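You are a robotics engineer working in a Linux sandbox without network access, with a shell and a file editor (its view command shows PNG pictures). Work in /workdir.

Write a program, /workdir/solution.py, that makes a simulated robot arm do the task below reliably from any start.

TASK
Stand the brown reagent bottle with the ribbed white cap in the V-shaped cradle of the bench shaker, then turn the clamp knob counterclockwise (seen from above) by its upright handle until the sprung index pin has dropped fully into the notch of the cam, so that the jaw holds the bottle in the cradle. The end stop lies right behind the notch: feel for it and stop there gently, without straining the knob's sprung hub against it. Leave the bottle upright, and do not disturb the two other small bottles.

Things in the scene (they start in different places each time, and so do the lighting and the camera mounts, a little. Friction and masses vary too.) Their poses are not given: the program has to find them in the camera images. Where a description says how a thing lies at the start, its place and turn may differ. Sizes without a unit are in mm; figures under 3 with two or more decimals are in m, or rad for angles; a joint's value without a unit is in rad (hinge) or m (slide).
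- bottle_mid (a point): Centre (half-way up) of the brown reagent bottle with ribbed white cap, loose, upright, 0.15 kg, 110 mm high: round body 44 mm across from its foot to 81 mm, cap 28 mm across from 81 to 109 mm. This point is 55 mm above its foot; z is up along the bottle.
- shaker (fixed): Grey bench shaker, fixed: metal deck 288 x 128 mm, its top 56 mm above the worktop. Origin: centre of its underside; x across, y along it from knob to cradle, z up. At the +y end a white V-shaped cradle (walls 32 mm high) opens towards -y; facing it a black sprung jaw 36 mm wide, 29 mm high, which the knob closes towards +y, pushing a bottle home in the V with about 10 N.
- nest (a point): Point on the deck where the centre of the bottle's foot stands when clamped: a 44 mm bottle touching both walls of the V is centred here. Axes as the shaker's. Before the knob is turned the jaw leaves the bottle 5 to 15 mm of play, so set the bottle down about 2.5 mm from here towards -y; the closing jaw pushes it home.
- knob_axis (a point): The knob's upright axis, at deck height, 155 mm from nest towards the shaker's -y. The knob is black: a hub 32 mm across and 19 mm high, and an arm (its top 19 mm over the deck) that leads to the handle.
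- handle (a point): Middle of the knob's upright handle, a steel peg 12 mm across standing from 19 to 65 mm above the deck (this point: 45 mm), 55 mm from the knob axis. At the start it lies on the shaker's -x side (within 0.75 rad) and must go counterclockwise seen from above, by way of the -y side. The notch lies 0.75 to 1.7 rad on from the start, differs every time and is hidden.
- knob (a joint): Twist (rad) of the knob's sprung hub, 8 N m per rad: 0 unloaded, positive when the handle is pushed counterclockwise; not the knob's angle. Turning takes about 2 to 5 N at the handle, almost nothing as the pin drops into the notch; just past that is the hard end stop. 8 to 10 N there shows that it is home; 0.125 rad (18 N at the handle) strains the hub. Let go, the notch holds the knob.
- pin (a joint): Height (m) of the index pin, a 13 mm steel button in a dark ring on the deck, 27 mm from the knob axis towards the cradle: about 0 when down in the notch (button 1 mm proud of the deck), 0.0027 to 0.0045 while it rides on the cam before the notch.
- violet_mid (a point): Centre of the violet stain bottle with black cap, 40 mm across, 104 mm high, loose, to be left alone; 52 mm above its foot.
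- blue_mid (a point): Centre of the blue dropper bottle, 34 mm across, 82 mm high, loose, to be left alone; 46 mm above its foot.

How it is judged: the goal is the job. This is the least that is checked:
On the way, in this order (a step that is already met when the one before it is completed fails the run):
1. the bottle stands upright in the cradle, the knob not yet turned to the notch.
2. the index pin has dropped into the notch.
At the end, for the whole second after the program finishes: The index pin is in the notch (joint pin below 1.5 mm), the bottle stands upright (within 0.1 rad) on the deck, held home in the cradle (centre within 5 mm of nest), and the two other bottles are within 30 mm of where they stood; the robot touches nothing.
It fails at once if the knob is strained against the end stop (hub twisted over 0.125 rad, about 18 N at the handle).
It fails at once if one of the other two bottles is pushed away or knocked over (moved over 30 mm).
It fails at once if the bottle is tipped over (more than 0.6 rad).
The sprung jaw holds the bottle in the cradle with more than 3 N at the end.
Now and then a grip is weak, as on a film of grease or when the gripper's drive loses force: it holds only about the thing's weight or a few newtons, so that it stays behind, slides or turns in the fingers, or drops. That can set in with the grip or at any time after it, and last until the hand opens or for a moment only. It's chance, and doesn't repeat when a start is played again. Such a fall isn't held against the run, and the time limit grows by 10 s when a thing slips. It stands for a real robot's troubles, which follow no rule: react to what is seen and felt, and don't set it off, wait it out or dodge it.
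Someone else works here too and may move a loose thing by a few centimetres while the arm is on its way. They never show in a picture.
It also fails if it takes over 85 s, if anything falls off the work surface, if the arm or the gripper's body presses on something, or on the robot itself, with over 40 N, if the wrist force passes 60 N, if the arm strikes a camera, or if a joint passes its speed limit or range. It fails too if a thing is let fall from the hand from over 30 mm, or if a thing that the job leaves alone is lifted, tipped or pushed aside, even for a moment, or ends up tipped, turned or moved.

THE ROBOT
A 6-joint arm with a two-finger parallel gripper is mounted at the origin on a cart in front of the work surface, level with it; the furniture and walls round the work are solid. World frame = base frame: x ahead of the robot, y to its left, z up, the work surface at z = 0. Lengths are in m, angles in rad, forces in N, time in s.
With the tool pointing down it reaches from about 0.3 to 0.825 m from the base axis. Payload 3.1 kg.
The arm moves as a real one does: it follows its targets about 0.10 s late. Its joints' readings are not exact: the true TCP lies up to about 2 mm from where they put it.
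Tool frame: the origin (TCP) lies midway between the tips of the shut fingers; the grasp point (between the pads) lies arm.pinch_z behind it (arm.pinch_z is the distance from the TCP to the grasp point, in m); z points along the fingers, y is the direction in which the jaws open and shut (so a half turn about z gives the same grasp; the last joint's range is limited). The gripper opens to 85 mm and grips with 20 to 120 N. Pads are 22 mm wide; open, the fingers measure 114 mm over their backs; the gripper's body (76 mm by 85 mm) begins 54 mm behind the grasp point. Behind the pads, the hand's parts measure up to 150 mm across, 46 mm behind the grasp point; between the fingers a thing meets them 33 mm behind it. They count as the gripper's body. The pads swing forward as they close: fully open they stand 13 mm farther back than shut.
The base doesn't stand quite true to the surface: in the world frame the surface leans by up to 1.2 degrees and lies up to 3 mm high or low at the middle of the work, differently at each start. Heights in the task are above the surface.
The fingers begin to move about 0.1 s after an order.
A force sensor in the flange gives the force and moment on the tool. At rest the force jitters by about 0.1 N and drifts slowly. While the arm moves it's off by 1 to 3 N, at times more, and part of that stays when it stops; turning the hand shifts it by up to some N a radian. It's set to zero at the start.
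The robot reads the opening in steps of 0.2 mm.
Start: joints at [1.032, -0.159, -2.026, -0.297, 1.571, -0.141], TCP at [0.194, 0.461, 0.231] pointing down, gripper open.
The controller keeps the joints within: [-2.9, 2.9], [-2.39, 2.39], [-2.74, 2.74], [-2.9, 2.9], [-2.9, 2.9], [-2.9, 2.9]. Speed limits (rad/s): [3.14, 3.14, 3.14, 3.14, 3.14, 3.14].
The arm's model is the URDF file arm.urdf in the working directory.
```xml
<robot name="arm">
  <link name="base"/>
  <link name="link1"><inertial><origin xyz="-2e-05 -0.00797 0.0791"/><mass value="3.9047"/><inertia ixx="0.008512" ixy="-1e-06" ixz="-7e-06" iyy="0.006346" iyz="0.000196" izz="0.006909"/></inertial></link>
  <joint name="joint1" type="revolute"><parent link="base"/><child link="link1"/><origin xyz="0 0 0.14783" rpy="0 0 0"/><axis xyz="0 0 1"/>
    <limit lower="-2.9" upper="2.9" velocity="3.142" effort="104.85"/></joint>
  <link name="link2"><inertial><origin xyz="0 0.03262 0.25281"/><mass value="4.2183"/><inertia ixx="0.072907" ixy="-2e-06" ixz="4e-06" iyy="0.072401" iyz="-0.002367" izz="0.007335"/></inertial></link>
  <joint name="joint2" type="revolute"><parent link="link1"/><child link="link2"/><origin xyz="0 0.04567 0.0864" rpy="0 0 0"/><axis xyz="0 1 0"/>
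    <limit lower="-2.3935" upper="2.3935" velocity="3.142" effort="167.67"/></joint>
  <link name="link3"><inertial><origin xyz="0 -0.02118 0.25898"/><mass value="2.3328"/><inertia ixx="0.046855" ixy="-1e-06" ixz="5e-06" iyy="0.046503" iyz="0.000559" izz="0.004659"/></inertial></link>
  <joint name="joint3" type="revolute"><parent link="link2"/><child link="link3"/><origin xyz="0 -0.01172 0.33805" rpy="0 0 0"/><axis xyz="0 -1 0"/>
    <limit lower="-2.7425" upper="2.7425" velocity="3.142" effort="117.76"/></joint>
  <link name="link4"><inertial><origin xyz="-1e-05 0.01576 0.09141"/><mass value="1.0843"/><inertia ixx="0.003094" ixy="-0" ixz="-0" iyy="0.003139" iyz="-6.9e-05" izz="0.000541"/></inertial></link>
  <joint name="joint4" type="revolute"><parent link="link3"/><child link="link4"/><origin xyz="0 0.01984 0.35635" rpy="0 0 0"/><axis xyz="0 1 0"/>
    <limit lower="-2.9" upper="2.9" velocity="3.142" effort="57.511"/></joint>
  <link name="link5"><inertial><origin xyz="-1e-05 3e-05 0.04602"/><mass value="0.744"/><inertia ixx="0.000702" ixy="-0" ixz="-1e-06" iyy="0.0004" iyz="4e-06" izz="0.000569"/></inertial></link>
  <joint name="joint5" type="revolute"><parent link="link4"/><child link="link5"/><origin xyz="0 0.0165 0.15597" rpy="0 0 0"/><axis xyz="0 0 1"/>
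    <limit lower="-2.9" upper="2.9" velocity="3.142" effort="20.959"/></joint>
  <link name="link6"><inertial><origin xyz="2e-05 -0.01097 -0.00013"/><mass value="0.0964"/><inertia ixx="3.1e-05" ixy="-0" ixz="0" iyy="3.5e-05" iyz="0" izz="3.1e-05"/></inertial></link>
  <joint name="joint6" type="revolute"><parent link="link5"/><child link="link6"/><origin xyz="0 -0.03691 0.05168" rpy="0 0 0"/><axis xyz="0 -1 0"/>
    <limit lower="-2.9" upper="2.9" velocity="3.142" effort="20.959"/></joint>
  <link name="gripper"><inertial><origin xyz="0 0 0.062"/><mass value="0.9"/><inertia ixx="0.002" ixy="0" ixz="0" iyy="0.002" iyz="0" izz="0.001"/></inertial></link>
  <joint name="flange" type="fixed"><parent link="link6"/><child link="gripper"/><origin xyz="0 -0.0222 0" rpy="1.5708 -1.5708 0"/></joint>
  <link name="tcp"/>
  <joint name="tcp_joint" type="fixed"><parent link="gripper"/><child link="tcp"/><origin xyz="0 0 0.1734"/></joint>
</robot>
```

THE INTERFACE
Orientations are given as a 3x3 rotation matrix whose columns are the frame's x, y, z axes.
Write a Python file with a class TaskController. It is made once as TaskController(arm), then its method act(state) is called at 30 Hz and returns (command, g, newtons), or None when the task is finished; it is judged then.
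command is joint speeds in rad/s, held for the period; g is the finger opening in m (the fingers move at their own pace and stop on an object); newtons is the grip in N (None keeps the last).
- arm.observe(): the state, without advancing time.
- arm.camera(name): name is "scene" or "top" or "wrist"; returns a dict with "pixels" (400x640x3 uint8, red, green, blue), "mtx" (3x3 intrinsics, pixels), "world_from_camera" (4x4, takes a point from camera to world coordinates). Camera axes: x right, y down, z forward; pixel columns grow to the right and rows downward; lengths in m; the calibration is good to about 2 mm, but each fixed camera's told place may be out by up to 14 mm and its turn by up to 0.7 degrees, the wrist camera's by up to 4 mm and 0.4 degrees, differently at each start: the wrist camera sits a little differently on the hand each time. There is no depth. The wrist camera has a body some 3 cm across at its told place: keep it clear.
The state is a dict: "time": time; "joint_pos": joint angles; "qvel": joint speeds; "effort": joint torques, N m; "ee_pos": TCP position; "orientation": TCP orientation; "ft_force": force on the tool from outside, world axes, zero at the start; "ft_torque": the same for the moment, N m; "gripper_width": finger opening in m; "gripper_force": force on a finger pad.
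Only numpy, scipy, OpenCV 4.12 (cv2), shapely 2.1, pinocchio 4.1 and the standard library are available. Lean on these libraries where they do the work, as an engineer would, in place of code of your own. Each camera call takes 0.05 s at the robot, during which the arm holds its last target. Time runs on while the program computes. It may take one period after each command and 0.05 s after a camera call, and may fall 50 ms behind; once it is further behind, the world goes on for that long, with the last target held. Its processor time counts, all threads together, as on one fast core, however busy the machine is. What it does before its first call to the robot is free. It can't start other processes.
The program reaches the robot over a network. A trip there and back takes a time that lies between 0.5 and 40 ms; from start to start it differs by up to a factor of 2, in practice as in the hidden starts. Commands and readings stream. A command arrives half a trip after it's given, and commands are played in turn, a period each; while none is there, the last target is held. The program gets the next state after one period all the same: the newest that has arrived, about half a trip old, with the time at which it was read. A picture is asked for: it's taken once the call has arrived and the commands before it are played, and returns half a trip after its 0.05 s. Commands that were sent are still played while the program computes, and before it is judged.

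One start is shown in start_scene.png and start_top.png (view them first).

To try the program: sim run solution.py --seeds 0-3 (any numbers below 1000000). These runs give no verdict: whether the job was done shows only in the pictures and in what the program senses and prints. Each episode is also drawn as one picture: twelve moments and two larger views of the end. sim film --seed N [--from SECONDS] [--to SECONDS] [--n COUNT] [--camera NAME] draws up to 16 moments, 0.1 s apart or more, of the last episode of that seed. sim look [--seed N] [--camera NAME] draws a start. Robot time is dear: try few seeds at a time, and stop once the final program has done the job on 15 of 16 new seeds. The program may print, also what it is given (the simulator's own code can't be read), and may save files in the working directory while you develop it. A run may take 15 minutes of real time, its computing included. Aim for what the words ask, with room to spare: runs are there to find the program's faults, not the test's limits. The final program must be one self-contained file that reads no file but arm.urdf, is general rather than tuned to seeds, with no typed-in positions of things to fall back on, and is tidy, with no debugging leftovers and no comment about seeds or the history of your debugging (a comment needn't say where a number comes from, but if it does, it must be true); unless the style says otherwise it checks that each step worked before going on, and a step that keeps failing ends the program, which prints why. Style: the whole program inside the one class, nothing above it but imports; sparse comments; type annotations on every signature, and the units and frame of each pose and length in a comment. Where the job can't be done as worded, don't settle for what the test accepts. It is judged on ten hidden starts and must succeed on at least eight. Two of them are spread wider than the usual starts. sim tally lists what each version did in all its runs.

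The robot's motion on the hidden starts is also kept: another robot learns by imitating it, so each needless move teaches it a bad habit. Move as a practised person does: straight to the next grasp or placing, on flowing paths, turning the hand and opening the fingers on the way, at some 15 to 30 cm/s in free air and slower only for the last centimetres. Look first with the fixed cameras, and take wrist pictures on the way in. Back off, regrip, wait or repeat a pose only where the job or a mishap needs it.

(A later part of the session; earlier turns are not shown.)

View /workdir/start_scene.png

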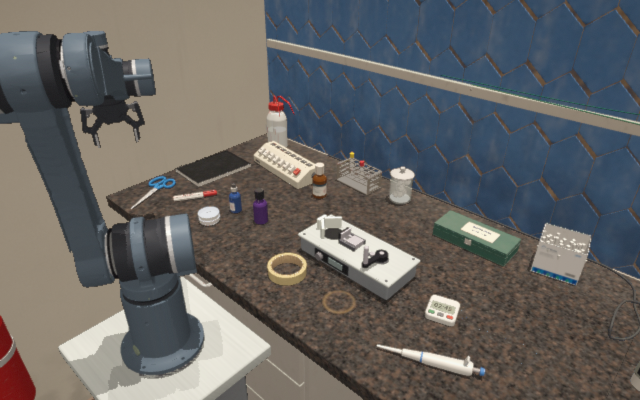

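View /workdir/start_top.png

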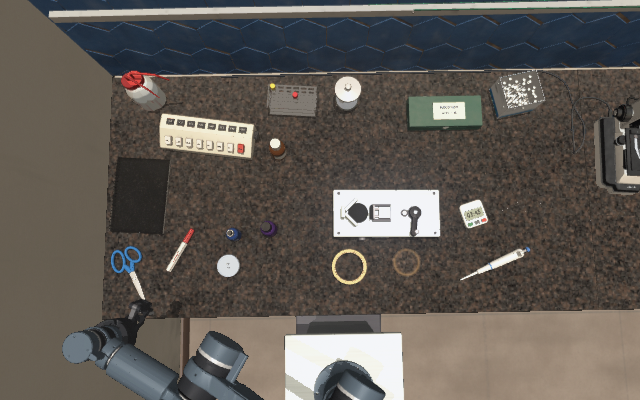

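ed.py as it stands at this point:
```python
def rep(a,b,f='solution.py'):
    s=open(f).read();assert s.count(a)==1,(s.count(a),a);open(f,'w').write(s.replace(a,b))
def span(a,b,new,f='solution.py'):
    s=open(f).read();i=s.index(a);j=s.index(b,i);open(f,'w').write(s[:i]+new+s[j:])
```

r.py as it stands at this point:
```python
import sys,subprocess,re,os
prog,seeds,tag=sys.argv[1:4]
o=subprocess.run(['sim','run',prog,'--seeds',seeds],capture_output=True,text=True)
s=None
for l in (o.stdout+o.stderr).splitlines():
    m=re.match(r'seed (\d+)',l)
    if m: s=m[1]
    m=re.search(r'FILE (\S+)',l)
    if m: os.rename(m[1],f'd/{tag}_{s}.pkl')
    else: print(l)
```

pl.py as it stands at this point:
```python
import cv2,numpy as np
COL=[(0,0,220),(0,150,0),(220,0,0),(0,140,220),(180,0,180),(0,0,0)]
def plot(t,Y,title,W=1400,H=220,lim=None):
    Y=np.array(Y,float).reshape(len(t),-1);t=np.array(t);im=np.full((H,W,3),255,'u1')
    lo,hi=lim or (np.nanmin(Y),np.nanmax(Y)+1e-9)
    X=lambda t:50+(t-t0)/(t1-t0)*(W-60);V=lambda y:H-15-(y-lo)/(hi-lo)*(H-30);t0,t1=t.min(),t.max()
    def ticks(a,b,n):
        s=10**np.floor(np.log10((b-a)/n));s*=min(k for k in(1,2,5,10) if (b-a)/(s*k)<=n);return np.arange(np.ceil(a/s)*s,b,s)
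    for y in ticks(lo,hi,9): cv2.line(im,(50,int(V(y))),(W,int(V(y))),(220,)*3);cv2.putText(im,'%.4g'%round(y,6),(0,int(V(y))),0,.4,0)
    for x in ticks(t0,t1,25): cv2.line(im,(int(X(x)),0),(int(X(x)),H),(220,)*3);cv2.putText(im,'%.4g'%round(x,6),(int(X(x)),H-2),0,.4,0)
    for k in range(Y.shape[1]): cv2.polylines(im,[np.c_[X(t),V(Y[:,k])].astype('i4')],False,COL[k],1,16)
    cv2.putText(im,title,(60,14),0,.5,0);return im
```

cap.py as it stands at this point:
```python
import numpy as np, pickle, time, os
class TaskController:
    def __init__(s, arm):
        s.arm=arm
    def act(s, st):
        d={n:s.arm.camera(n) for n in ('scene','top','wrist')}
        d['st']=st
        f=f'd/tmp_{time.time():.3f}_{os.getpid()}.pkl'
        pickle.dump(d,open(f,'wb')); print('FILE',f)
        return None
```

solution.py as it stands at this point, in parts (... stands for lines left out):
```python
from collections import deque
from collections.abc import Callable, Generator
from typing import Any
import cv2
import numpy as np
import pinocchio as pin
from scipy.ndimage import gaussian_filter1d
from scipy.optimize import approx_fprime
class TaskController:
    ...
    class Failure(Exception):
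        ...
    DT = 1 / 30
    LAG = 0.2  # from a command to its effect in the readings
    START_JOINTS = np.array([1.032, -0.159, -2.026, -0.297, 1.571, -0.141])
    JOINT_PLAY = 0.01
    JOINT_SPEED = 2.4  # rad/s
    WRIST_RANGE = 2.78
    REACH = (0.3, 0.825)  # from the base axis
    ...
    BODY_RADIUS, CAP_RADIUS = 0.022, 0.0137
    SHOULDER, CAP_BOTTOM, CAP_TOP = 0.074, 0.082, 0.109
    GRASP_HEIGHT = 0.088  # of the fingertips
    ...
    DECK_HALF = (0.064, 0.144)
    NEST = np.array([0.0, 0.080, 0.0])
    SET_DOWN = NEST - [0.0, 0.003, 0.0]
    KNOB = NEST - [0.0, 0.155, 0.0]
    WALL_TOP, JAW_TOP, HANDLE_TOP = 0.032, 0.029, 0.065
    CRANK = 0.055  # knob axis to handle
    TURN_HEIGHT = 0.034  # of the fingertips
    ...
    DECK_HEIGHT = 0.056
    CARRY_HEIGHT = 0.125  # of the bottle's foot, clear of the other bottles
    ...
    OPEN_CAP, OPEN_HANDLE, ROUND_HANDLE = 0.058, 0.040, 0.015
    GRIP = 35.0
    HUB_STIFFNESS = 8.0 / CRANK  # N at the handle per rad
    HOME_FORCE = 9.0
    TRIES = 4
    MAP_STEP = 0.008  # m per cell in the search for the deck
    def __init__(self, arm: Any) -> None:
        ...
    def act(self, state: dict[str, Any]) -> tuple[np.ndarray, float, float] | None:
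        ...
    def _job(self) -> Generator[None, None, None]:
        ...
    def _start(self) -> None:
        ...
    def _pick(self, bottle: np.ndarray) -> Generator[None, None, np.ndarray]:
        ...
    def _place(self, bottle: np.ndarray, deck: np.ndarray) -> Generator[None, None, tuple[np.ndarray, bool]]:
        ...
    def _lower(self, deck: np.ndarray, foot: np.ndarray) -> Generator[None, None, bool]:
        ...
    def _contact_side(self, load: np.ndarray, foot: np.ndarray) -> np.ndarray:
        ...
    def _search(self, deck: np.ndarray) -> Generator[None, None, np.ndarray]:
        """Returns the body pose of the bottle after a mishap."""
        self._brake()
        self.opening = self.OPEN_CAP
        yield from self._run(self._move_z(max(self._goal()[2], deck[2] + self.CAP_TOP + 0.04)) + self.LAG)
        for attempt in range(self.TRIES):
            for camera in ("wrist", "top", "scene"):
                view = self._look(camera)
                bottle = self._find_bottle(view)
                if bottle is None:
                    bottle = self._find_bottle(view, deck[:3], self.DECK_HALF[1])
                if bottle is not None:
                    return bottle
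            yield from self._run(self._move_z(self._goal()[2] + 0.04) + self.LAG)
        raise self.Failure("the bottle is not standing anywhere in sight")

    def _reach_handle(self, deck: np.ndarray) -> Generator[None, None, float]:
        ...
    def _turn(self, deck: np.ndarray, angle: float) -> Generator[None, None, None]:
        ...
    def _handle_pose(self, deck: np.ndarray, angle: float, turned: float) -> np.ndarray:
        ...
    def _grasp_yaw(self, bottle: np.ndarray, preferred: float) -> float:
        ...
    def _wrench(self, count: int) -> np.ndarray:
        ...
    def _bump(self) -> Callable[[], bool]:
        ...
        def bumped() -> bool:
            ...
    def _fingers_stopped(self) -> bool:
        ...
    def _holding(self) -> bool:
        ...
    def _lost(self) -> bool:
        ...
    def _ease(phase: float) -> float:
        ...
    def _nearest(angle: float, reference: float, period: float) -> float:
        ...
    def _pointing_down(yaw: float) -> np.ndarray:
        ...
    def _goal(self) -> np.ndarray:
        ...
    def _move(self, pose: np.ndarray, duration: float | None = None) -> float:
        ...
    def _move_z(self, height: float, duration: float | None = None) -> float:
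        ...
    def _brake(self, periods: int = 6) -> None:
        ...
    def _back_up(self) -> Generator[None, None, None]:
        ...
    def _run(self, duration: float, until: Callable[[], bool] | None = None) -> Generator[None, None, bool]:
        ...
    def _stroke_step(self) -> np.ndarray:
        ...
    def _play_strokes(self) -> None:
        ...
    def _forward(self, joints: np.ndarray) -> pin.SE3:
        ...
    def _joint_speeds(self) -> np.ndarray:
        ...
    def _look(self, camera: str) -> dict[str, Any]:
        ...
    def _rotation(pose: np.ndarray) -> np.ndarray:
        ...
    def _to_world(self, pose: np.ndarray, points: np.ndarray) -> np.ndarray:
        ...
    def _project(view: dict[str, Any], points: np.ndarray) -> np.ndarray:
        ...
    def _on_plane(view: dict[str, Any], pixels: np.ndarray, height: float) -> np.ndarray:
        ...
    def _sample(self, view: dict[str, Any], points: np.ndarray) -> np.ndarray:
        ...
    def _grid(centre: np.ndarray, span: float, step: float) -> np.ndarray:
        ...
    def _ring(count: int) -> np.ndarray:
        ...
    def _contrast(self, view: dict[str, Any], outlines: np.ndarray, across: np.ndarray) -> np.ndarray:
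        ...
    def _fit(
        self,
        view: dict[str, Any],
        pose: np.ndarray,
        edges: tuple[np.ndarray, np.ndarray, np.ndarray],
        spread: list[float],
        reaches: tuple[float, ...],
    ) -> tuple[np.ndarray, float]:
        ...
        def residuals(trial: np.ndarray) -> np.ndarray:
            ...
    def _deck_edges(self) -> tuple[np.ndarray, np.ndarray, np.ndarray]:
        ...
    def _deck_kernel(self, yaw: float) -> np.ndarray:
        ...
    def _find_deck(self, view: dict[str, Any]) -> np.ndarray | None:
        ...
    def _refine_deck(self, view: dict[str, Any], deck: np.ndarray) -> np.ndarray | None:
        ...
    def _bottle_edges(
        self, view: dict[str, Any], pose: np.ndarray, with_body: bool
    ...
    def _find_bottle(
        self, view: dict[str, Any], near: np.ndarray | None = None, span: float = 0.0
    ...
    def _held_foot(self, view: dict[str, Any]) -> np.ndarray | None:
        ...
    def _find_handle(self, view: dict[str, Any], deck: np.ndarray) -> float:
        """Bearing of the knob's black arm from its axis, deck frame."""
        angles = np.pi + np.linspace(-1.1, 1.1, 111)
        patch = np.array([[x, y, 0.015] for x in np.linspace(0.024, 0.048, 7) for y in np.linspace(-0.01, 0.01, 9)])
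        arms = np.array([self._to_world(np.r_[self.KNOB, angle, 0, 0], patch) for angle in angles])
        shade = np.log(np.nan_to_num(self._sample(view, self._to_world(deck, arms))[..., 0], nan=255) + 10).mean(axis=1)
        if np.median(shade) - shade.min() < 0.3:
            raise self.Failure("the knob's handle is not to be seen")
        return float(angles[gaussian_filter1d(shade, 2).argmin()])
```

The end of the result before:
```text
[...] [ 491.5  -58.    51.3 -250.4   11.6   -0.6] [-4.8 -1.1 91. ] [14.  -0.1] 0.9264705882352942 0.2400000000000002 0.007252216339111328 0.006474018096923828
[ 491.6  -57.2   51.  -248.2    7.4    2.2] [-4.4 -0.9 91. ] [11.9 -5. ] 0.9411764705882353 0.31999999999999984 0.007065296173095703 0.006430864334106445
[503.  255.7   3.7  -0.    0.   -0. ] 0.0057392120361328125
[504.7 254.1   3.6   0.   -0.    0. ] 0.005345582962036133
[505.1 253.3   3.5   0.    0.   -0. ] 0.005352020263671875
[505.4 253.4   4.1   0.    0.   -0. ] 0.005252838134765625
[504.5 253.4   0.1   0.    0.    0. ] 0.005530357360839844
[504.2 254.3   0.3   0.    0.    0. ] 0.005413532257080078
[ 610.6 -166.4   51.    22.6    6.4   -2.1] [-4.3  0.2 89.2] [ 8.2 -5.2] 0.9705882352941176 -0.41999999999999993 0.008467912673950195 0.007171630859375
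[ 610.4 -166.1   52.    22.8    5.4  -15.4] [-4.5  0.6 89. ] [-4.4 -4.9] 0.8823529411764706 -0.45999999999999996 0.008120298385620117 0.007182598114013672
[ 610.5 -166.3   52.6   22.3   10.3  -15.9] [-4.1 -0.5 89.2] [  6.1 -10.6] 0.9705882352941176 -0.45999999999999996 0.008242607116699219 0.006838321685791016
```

```bash
cd /workdir; python3 - <<'E'
from ed import *
span("        shade = np.log(","            raise self.Failure(\"the knob's handle",'''        white = np.nan_to_num(self._sample(view, self._to_world(deck, arms))[..., 0], nan=255) + 10
        shade = np.clip(white / np.percentile(white, 8), 1.3, 1.9).mean(axis=1)  # shadows count as light
        if np.median(shade) - shade.min() < 0.15:
''')
rep('("wrist", "top", "scene")','("wrist", "top")')
E
cat > wrap.txt <<'E'

import pickle,time,os
Base=TaskController
np.set_printoptions(precision=1,suppress=True,linewidth=200)
class TaskController(Base):
    def __init__(s,arm):
        super().__init__(arm);s.log=[];s.pics=[];s.ph='';s.info={}
    def act(s,st):
        try: r=super().act(st)
        except Exception:
            import traceback;print(traceback.format_exc());r=None
        s.log.append(dict(st,cmd=s.hand.copy(),qc=s.joints.copy(),ph=s.ph))
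        if r is None:
            for n in('wrist','top','scene'):s._look(n)
            f=f'd/tmp_{time.time():.3f}_{os.getpid()}.pkl';pickle.dump((s.log,s.pics,s.info),open(f,'wb'));print('FILE',f)
        return r
    def _look(s,n):
        v=super()._look(n);s.pics.append(dict({k:v[k] for k in('pixels','mtx','world_from_camera')},t=s.state['time'],n=n,ph=s.ph));return v
    def P(s,*a):print('%.2f'%s.state['time'],*a)
    def _find_bottle(s,*a):
        r=super()._find_bottle(*a);s.P('bottle',r if r is None else r[:3]*1e3,(r[:3]-s._to_world(s.info['deck'],s.NEST))@s._rotation(s.info['deck'])*1e3 if r is not None and 'deck' in s.info else '');return r
    def _pick(s,*a):s.ph='pick';return super()._pick(*a)
    def _place(s,*a):s.ph='place';return super()._place(*a)
    def _search(s,*a):s.ph='search';s.P('search');return super()._search(*a)
    def _reach_handle(s,*a):s.ph='reach';return super()._reach_handle(*a)
    def _lower(s,d,f):
        s.ph='lower';s.info.update(deck=d,foot=f);s.P('deck',d*1e3,'foot',f*1e3);r=yield from super()._lower(d,f)
        s.P('down',r,(s.state['ee_pos']+s.state['orientation']@f-s._to_world(d,s.NEST))@s._rotation(d)*1e3);return r
    def _turn(s,d,a):s.ph='turn';s.info.update(angle=a);s.P('turn %.2f'%(a-np.pi));return super()._turn(d,a)
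E
cat > go.sh <<'E'
cat solution.py wrap.txt $2 > dev.py; python3 r.py dev.py $1 run | grep -v drawn
E
cat > an.py <<'E'
from pl import *;import pickle,sys
from solution import TaskController as C
c=C(None);o=[]
for s in sys.argv[1:]:
    l,p,I=pickle.load(open(f'd/run_{s}.pkl','rb'))
    if 'angle' not in I: continue
    G=lambda k,ph:np.array([e[k] for e in l if e['ph']==ph]);d=I['deck'];R=c._rotation(d)
    t=G('time','lower');f=(G('ee_pos','lower')+G('orientation','lower')@I['foot']-c._to_world(d,c.NEST))@R*1e3;F=G('ft_force','lower')
    r=[plot(t,f*[1,1,.2],s+' foot x y z/5',500,lim=(-8,10)),plot(t,(F-F[15])@R,'F',400)]
    t=G('time','turn');h=(G('ee_pos','turn')-c._to_world(d,c.KNOB))@R;a=np.arctan2(-h[:,1],-h[:,0]);F=G('ft_force','turn');F=(F-F[1:5].mean(0))@R
    r.append(plot(t,np.c_[F[:,0]*np.sin(a)-F[:,1]*np.cos(a),-F[:,0]*np.cos(a)-F[:,1]*np.sin(a),(a-a[0])*5,np.hypot(h[:,0],h[:,1])*1e3-55],'Ft Fr 5*ang dr',800,lim=(-5,14)))
    o.append(np.hstack(r))
cv2.imwrite('m.png',np.vstack(o))
E
sh go.sh 0-3; python3 an.py 0 1 2 3
```

View /workdir/m.png

```text
seed 0: stopped at 15.91 s: the force at the wrist passed 60 N (15.91 s, 0.07 s of it while the program computed)
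  peaks (forces smoothed over 0.04 s; joint_speed as a share of its limit): {'wrist_N': 60.14, 'joint_speed': 0.43}
  printed:
    0.00 bottle [472.4 179.7  -0. ] 
    2.00 bottle [461.9 176.1   5.5] 
    2.99 bottle [461.8 175.6   4.7] 
    5.36 deck [ 622.1  -78.2   55.1 -287.4   19.7    3. ] foot [-0.5 -1.1 88.6]
    7.92 down True [ 1.  -2.7  2. ]
    8.19 bottle [644.3  -6.4  57.8] [ 0.9 -4.9  1.3]
    10.34 turn 0.56
seed 1: ran (20.02 s, 0.06 s of it while the program computed)
  peaks (forces smoothed over 0.04 s; joint_speed as a share of its limit): {'wrist_N': 59.82, 'joint_speed': 0.37}
  printed:
    0.00 bottle [539.  398.2  -0. ] 
    1.76 bottle [546.9 383.9  -2.6] 
    2.74 bottle [546.8 383.5  -2.8] 
    5.18 deck [635.7   6.3  50.1 225.8  -2.6  14.7] foot [-2.  -1.9 87. ]
    7.52 down True [ 0.8 -4.8  3.4]
    7.78 bottle [621.9  80.   52.4] [ 3.  -5.1  2.3]
    9.80 turn -0.24
    Giving up: the knob's end stop was not felt
seed 2: stopped at 16.72 s: the force at the wrist passed 60 N (16.72 s, 0.07 s of it while the program computed)
  peaks (forces smoothed over 0.04 s; joint_speed as a share of its limit): {'wrist_N': 60.07, 'joint_speed': 0.29}; upsets: ['reagent_amber was moved 19 mm at 1.5 s']
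  printed:
    0.00 bottle [508.4 265.8  -0. ] 
    1.88 bottle [511.8 249.6   2.8] 
    2.86 bottle [510.7 249.2   0.5] 
    5.13 deck [ 491.5  -57.7   51.3 -249.7   10.2    1.9] foot [-0.7  0.1 90.1]
    7.70 down True [ 1.2 -3.3  1.9]
    7.97 bottle [511.1  15.9  53.2] [ 0.7 -3.8  1.2]
    10.08 turn 0.22
seed 3: ran (20.87 s, 0.07 s of it while the program computed)
  peaks (forces smoothed over 0.04 s; joint_speed as a share of its limit): {'wrist_N': 45.94, 'joint_speed': 0.23}; upsets: ['reagent_amber was moved 25 mm at 1.2 s']
  printed:
    0.00 bottle [515.8 221.7  -0. ] 
    2.01 bottle [504.9 253.5   2.2] 
    3.06 bottle [504.5 253.4   0.1] 
    5.83 deck [ 610.5 -166.3   52.7   21.9   11.7  -13.7] foot [ 0.2 -1.3 90.3]
    8.47 down True [ 0.5 -2.4  2.5]
    8.73 bottle [608.8 -90.7  56.1] [ 0.1 -4.4  2.5]
    10.72 turn -0.44
    Giving up: the knob's end stop was not felt
4 run
Traceback (most recent call last):
  File "/workdir/an.py", line 5, in <module>
    l,p,I=pickle.load(open(f'd/run_{s}.pkl','rb'))
                      ~~~~^^^^^^^^^^^^^^^^^^^^^^^
FileNotFoundError: [Errno 2] No such file or directory: 'd/run_0.pkl'
```

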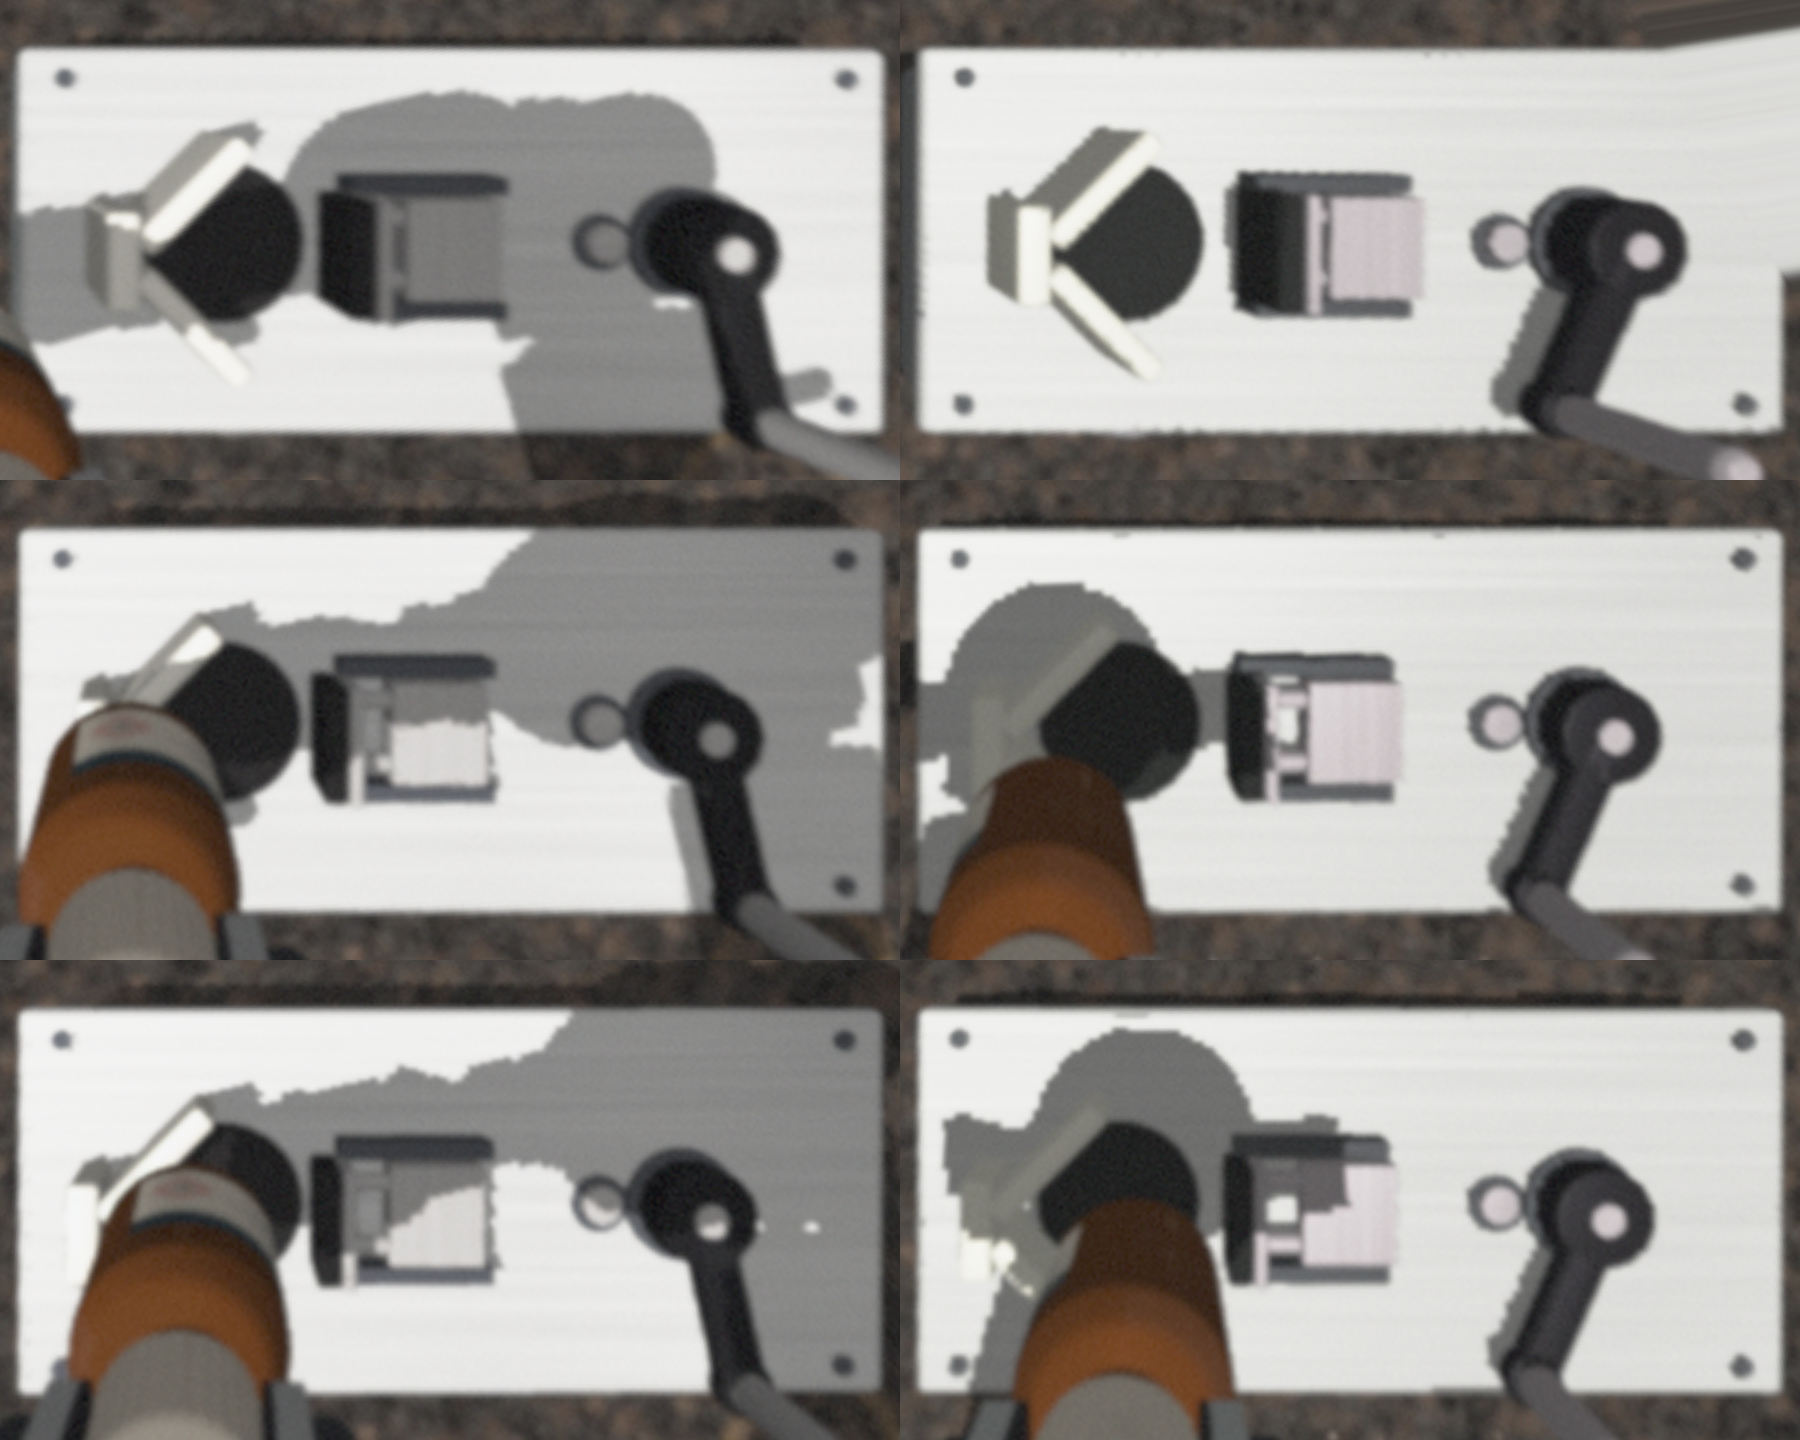

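```bash
cd /workdir; sed -i 's/F=(F-F\[1:5\].mean(0))@R/F=-(F-F[1:5].mean(0))@R/' an.py; python3 an.py 1 3
```

View /workdir/m.png

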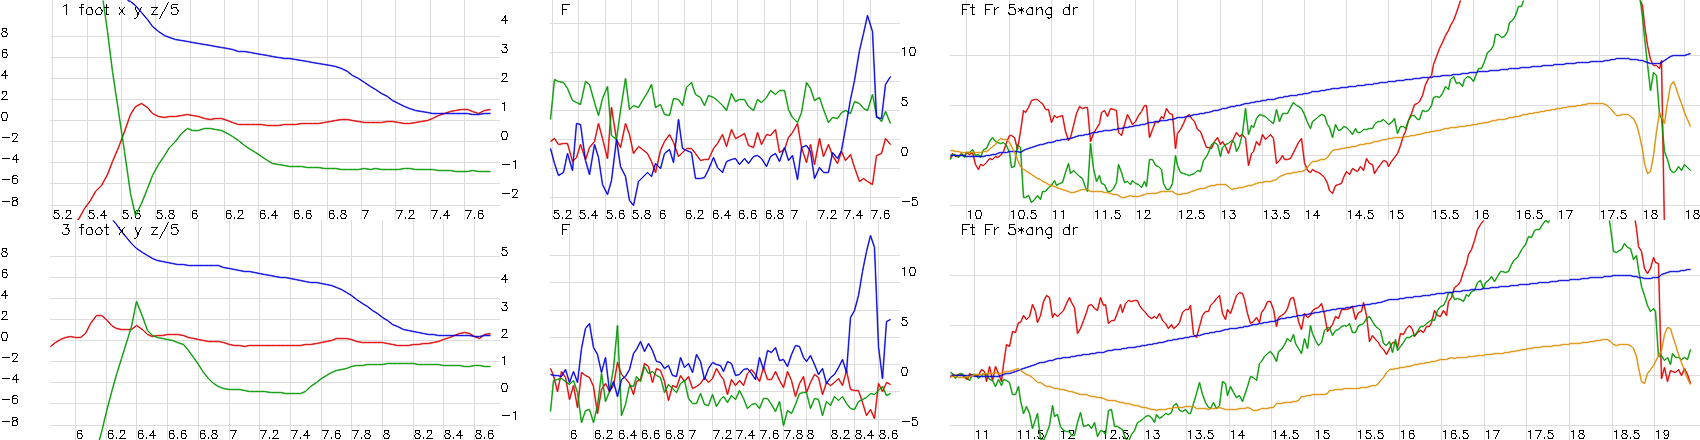

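```bash
cd /workdir; cat > an.py <<'E'
from pl import *;import pickle,sys
from solution import TaskController as C
c=C(None);o=[]
for s in sys.argv[1:]:
    try:l,p,I=pickle.load(open(f'd/run_{s}.pkl','rb'))
    except FileNotFoundError: continue
    if 'angle' not in I: continue
    G=lambda k,ph:np.array([e[k] for e in l if e['ph']==ph]);d=I['deck'];R=c._rotation(d)
    t=G('time','lower');f=(G('ee_pos','lower')+G('orientation','lower')@I['foot']-c._to_world(d,c.NEST))@R*1e3;F=G('ft_force','lower')
    q=G('joint_pos','lower');qc=G('qc','lower')
    r=[plot(t,np.c_[f*[1,1,.2],F[:,2]-F[15:25,2].mean()],s+' foot x y z/5 Fz',500,lim=(-8,10)),plot(t,np.c_[q-q[-1],qc-q[-1]][:,[0,6,4,10]]*1e3,'q1 q1c q5 q5c',500,lim=(-10,10))]
    t=G('time','turn');h=(G('ee_pos','turn')-c._to_world(d,c.KNOB))@R;a=np.arctan2(-h[:,1],-h[:,0]);F=G('ft_force','turn');F=-(F-F[1:5].mean(0))@R
    M=G('ft_torque','turn');M=-(M-M[1:5].mean(0))@R;FM=np.c_[-M[:,1],M[:,0]]/.16
    T=lambda F:F[:,0]*np.sin(a)-F[:,1]*np.cos(a)
    k=T(FM)>8
    print(s,'peak',T(FM).max(),T(F).max(),np.polyfit(T(FM)[k],T(F)[k],1) if k.sum()>40 else '')
    r.append(plot(t,np.c_[T(F),-FM[:,0]*np.cos(a)-FM[:,1]*np.sin(a),(a-a[0])*5,np.hypot(h[:,0],h[:,1])*1e3-55,F[:,2],T(FM)],'Ft Fr 5*ang dr Fz FtM',800,lim=(-5,13)))
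    o.append(np.hstack(r))
cv2.imwrite('m.png',np.vstack(o))
E
python3 an.py 1 3; python3 -c "
import pickle,numpy as np
print(np.round([(pickle.load(open(f'd/cap_{i}.pkl','rb'))['st']['joint_pos']-[1.032, -0.159, -2.026, -0.297, 1.571, -0.141])*1e3 for i in range(24)],1).T)"
```

View /workdir/m.png

```text
1 peak 59.340604534444395 40.76594589793531 [ 0.75296665 -3.94108214]
3 peak 47.05546462925146 38.07800385685456 [0.76341034 2.07643935]
[[ 0.9  4.6  0.6 -4.6  2.7  2.   4.6 -2.   2.1  3.2  4.6 -3.2 -4.6  4.8
  -3.5  0.1  0.6 -0.2 -4.3 -3.3 -4.6  4.6  2.1 -3.2]
 [ 0.5  0.5  5.9  0.5  0.5  5.9  0.5  0.5  0.5  0.5  0.5  0.5  0.5  5.7
   0.5  0.5  0.5  0.5  5.7  0.5  0.5  0.5  0.5  0.5]
 [-6.9 -6.9 -0.5 -0.4 -6.9 -0.5 -6.9 -6.9 -0.5 -6.9 -0.4 -6.9 -6.9 -6.8
  -6.9 -6.9 -6.9 -6.9 -6.8 -6.9 -0.4 -6.9 -6.9 -6.9]
 [ 7.6  7.6  7.8  7.8  7.6  7.8  7.6  7.7  7.8  7.6  7.8  7.5  7.6  7.5
   7.6  7.6  7.7  7.6  7.5  7.6  7.7  7.5  7.6  7.5]
 [ 2.5  3.4  3.  -2.8  2.8  3.1  2.9  2.8  3.1  2.9  2.7  2.2  1.1  3.4
   2.1  2.6  3.   2.6 -2.6  3.2  1.2  3.4  3.   2. ]
 [-0.   0.   0.  -0.  -0.  -0.   0.  -0.   0.   0.  -0.   0.   0.  -0.
   0.   0.   0.   0.   0.  -0.  -0.  -0.  -0.   0. ]]
```

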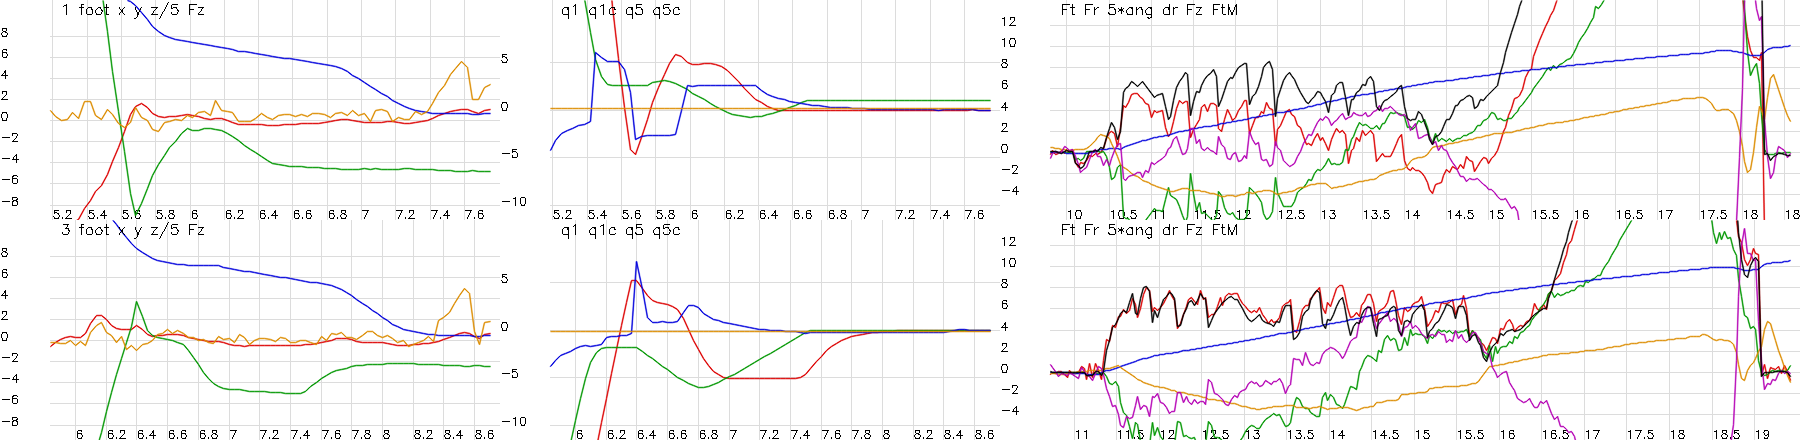

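```bash
cd /workdir; cat > t4.py <<'E'
import pickle,numpy as np,sys,pinocchio as pin
np.set_printoptions(precision=3,suppress=True,linewidth=200)
m=pin.buildModelFromUrdf('arm.urdf');d=m.createData()
for s in sys.argv[1:]:
    l,p,I=pickle.load(open(f'd/run_{s}.pkl','rb'));L=[e for e in l if e['ph']=='turn']
    G=lambda k:np.array([e[k] for e in L]);R=G('orientation');F=G('ft_force');M=G('ft_torque')
    F=np.einsum('ni,nij->nj',F-F[:5].mean(0),R);M=np.einsum('ni,nij->nj',M-M[:5].mean(0),R);y=G('cmd')[:,3];y-=y[0]
    for i,j in((1,0),(0,1)):
        A=np.c_[M[:,j],F[:,2],y*0+1,y,y*y];w=np.linalg.lstsq(A,F[:,i],rcond=None)[0];print(s,1/w[0],w[1:],np.std(A@w-F[:,i]))
    W=np.array([np.linalg.solve(pin.computeFrameJacobian(m,d,e['joint_pos'],m.getFrameId('gripper'),pin.LOCAL).T,pin.computeGeneralizedGravity(m,d,e['joint_pos'])-e['effort']) for e in L])
    if len(sys.argv)<4:
      for k in range(0,len(L),14):print(F[k],M[k],W[k,:3],L[k]['gripper_width'],round(L[k]['gripper_force'],2))
E
python3 t4.py 1 3
```

```bash
cd /workdir; sim film --seed 3 --from 10 --to 17 --n 8 --camera wrist
```

```text
1 -0.18922041464950168 [-0.063 -0.374  3.048  0.853] 0.4262160205702571
1 0.18591599963639202 [ 0.012  0.22   4.898 -2.475] 0.40690236445652417
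[-0.342  0.211 -0.456] [0.005 0.005 0.   ] [  2.809   3.383 -33.047] 0.03993 0.0
[ 1.467  0.282 -0.523] [ 0.016  0.012 -0.01 ] [-16.827 -11.943 -29.801] 0.015015 0.0
[-3.122 -5.317 -2.198] [ 1.146 -0.838 -0.054] [-51.358 -39.351 -10.015] 0.015015 3.03
[-0.594 -1.576  0.469] [ 0.552 -0.478 -0.043] [-43.164 -42.233  -7.718] 0.015015 1.56
[-3.455 -3.986  0.509] [ 1.187 -0.919 -0.041] [-43.412 -51.175  -8.171] 0.015015 3.14
[-3.072 -4.872 -0.518] [ 1.329 -1.015 -0.045] [-40.029 -56.091  -8.954] 0.015015 3.48
[-2.095 -3.732 -0.942] [ 1.11  -0.897 -0.054] [-34.731 -58.199  -8.406] 0.015015 2.93
[ 1.012 -0.926  3.531] [ 0.735 -0.288 -0.035] [-27.603 -60.668  -4.548] 0.015015 1.99
[ 3.49  -2.32   3.943] [1.069 0.196 0.004] [-19.564 -65.624  -4.632] 0.015015 2.9
[ 4.15  -0.259  3.746] [ 0.809  0.356 -0.003] [-13.108 -66.791  -4.785] 0.015015 2.18
[3.442 1.358 0.391] [ 0.432  0.064 -0.033] [ -9.543 -62.546  -8.961] 0.015015 1.13
[ 3.645 -0.437 -2.963] [ 0.887  0.225 -0.021] [-14.024 -64.187 -10.746] 0.015015 2.31
[ 2.547 -6.882 -6.846] [ 2.45  -0.006  0.013] [-10.925 -74.871 -13.58 ] 0.015015 6.41
[  1.843 -17.418 -11.087] [4.436 0.046 0.048] [ -5.015 -87.42  -16.508] 0.015015 11.63
[  4.494 -26.285 -15.557] [6.37  0.465 0.118] [  3.227 -99.453 -19.234] 0.015015 16.8
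[  8.741 -35.371 -18.689] [8.169 1.378 0.193] [  14.179 -110.703  -21.122] 0.015015 21.59
[ 14.458 -43.162 -21.749] [9.794 2.557 0.291] [  26.892 -120.157  -22.924] 0.015015 25.97
[ 11.636 -24.922 -12.725] [6.384 1.883 0.35 ] [ 25.468 -96.623 -22.472] 0.040095 16.56
[ 2.311 -8.851 12.805] [2.866 0.51  0.052] [  4.109 -27.422  47.126] 0.040095 7.94
3 -0.1872935372265043 [-0.1   -0.082 -3.062  1.44 ] 0.4002103579773296
3 0.186404336007803 [ 0.011 -0.275  0.581  0.366] 0.45353959042144765
[0.245 0.176 0.607] [ 0.006  0.002 -0.006] [  4.93    3.166 -32.432] 0.03993 0.0
[-0.417 -0.872 -0.592] [-0.054 -0.055  0.007] [  1.691  -8.703 -34.391] 0.015015 0.18
[-3.19  -6.329 -4.501] [ 1.145 -0.697 -0.03 ] [-48.321 -29.807 -16.997] 0.015015 2.95
[-5.079 -8.272 -4.044] [ 1.299 -1.021 -0.03 ] [-48.828 -40.08  -10.795] 0.015015 3.37
[-3.348 -5.408 -0.754] [ 0.704 -0.713 -0.019] [-43.748 -42.042  -8.842] 0.015015 1.88
[-3.988 -5.917 -1.105] [ 0.809 -0.828 -0.023] [-41.847 -46.203  -8.949] 0.015015 2.2
[-4.168 -6.503 -1.407] [ 0.985 -0.845 -0.018] [-38.167 -50.877  -9.009] 0.015015 2.6
[-2.695 -6.409  2.114] [ 0.75  -0.518 -0.011] [-33.165 -55.894  -6.127] 0.015015 2.13
[ 1.041 -7.649  6.105] [1.011 0.091 0.034] [-25.885 -61.398  -2.617] 0.015015 2.95
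[ 1.309 -6.317  4.179] [0.854 0.216 0.016] [-18.827 -63.152  -3.909] 0.015015 2.4
[ 2.993 -7.663  2.59 ] [1.145 0.311 0.018] [-13.803 -66.14   -4.727] 0.015015 3.18
[ 2.185 -2.943  1.579] [ 0.221  0.14  -0.002] [ -8.332 -59.749  -7.331] 0.015015 0.6
[ 3.27  -6.288 -2.931] [0.918 0.405 0.002] [-10.987 -62.815  -9.748] 0.015015 2.39
[  3.914 -13.266  -5.544] [2.276 0.493 0.025] [ -9.336 -72.263 -11.9  ] 0.015015 5.87
[  3.066 -22.71   -9.737] [4.181 0.279 0.028] [ -4.799 -84.815 -14.605] 0.015015 10.83
[  5.625 -32.172 -14.208] [6.006 0.699 0.07 ] [  3.146 -96.549 -16.745] 0.015015 15.63
[  6.159 -40.259 -17.103] [7.791 0.985 0.107] [  10.965 -107.181  -18.99 ] 0.015015 20.38
[  6.473 -21.323  -6.277] [3.966 0.883 0.137] [  9.058 -71.17   -1.017] 0.040095 10.3
[ 1.068 -1.27  -1.785] [-0.014 -0.044 -0.02 ] [-4.451 -5.265 20.406] 0.03993 0.0
```

```text
picture: /workdir/pics/part_0_3.png
```

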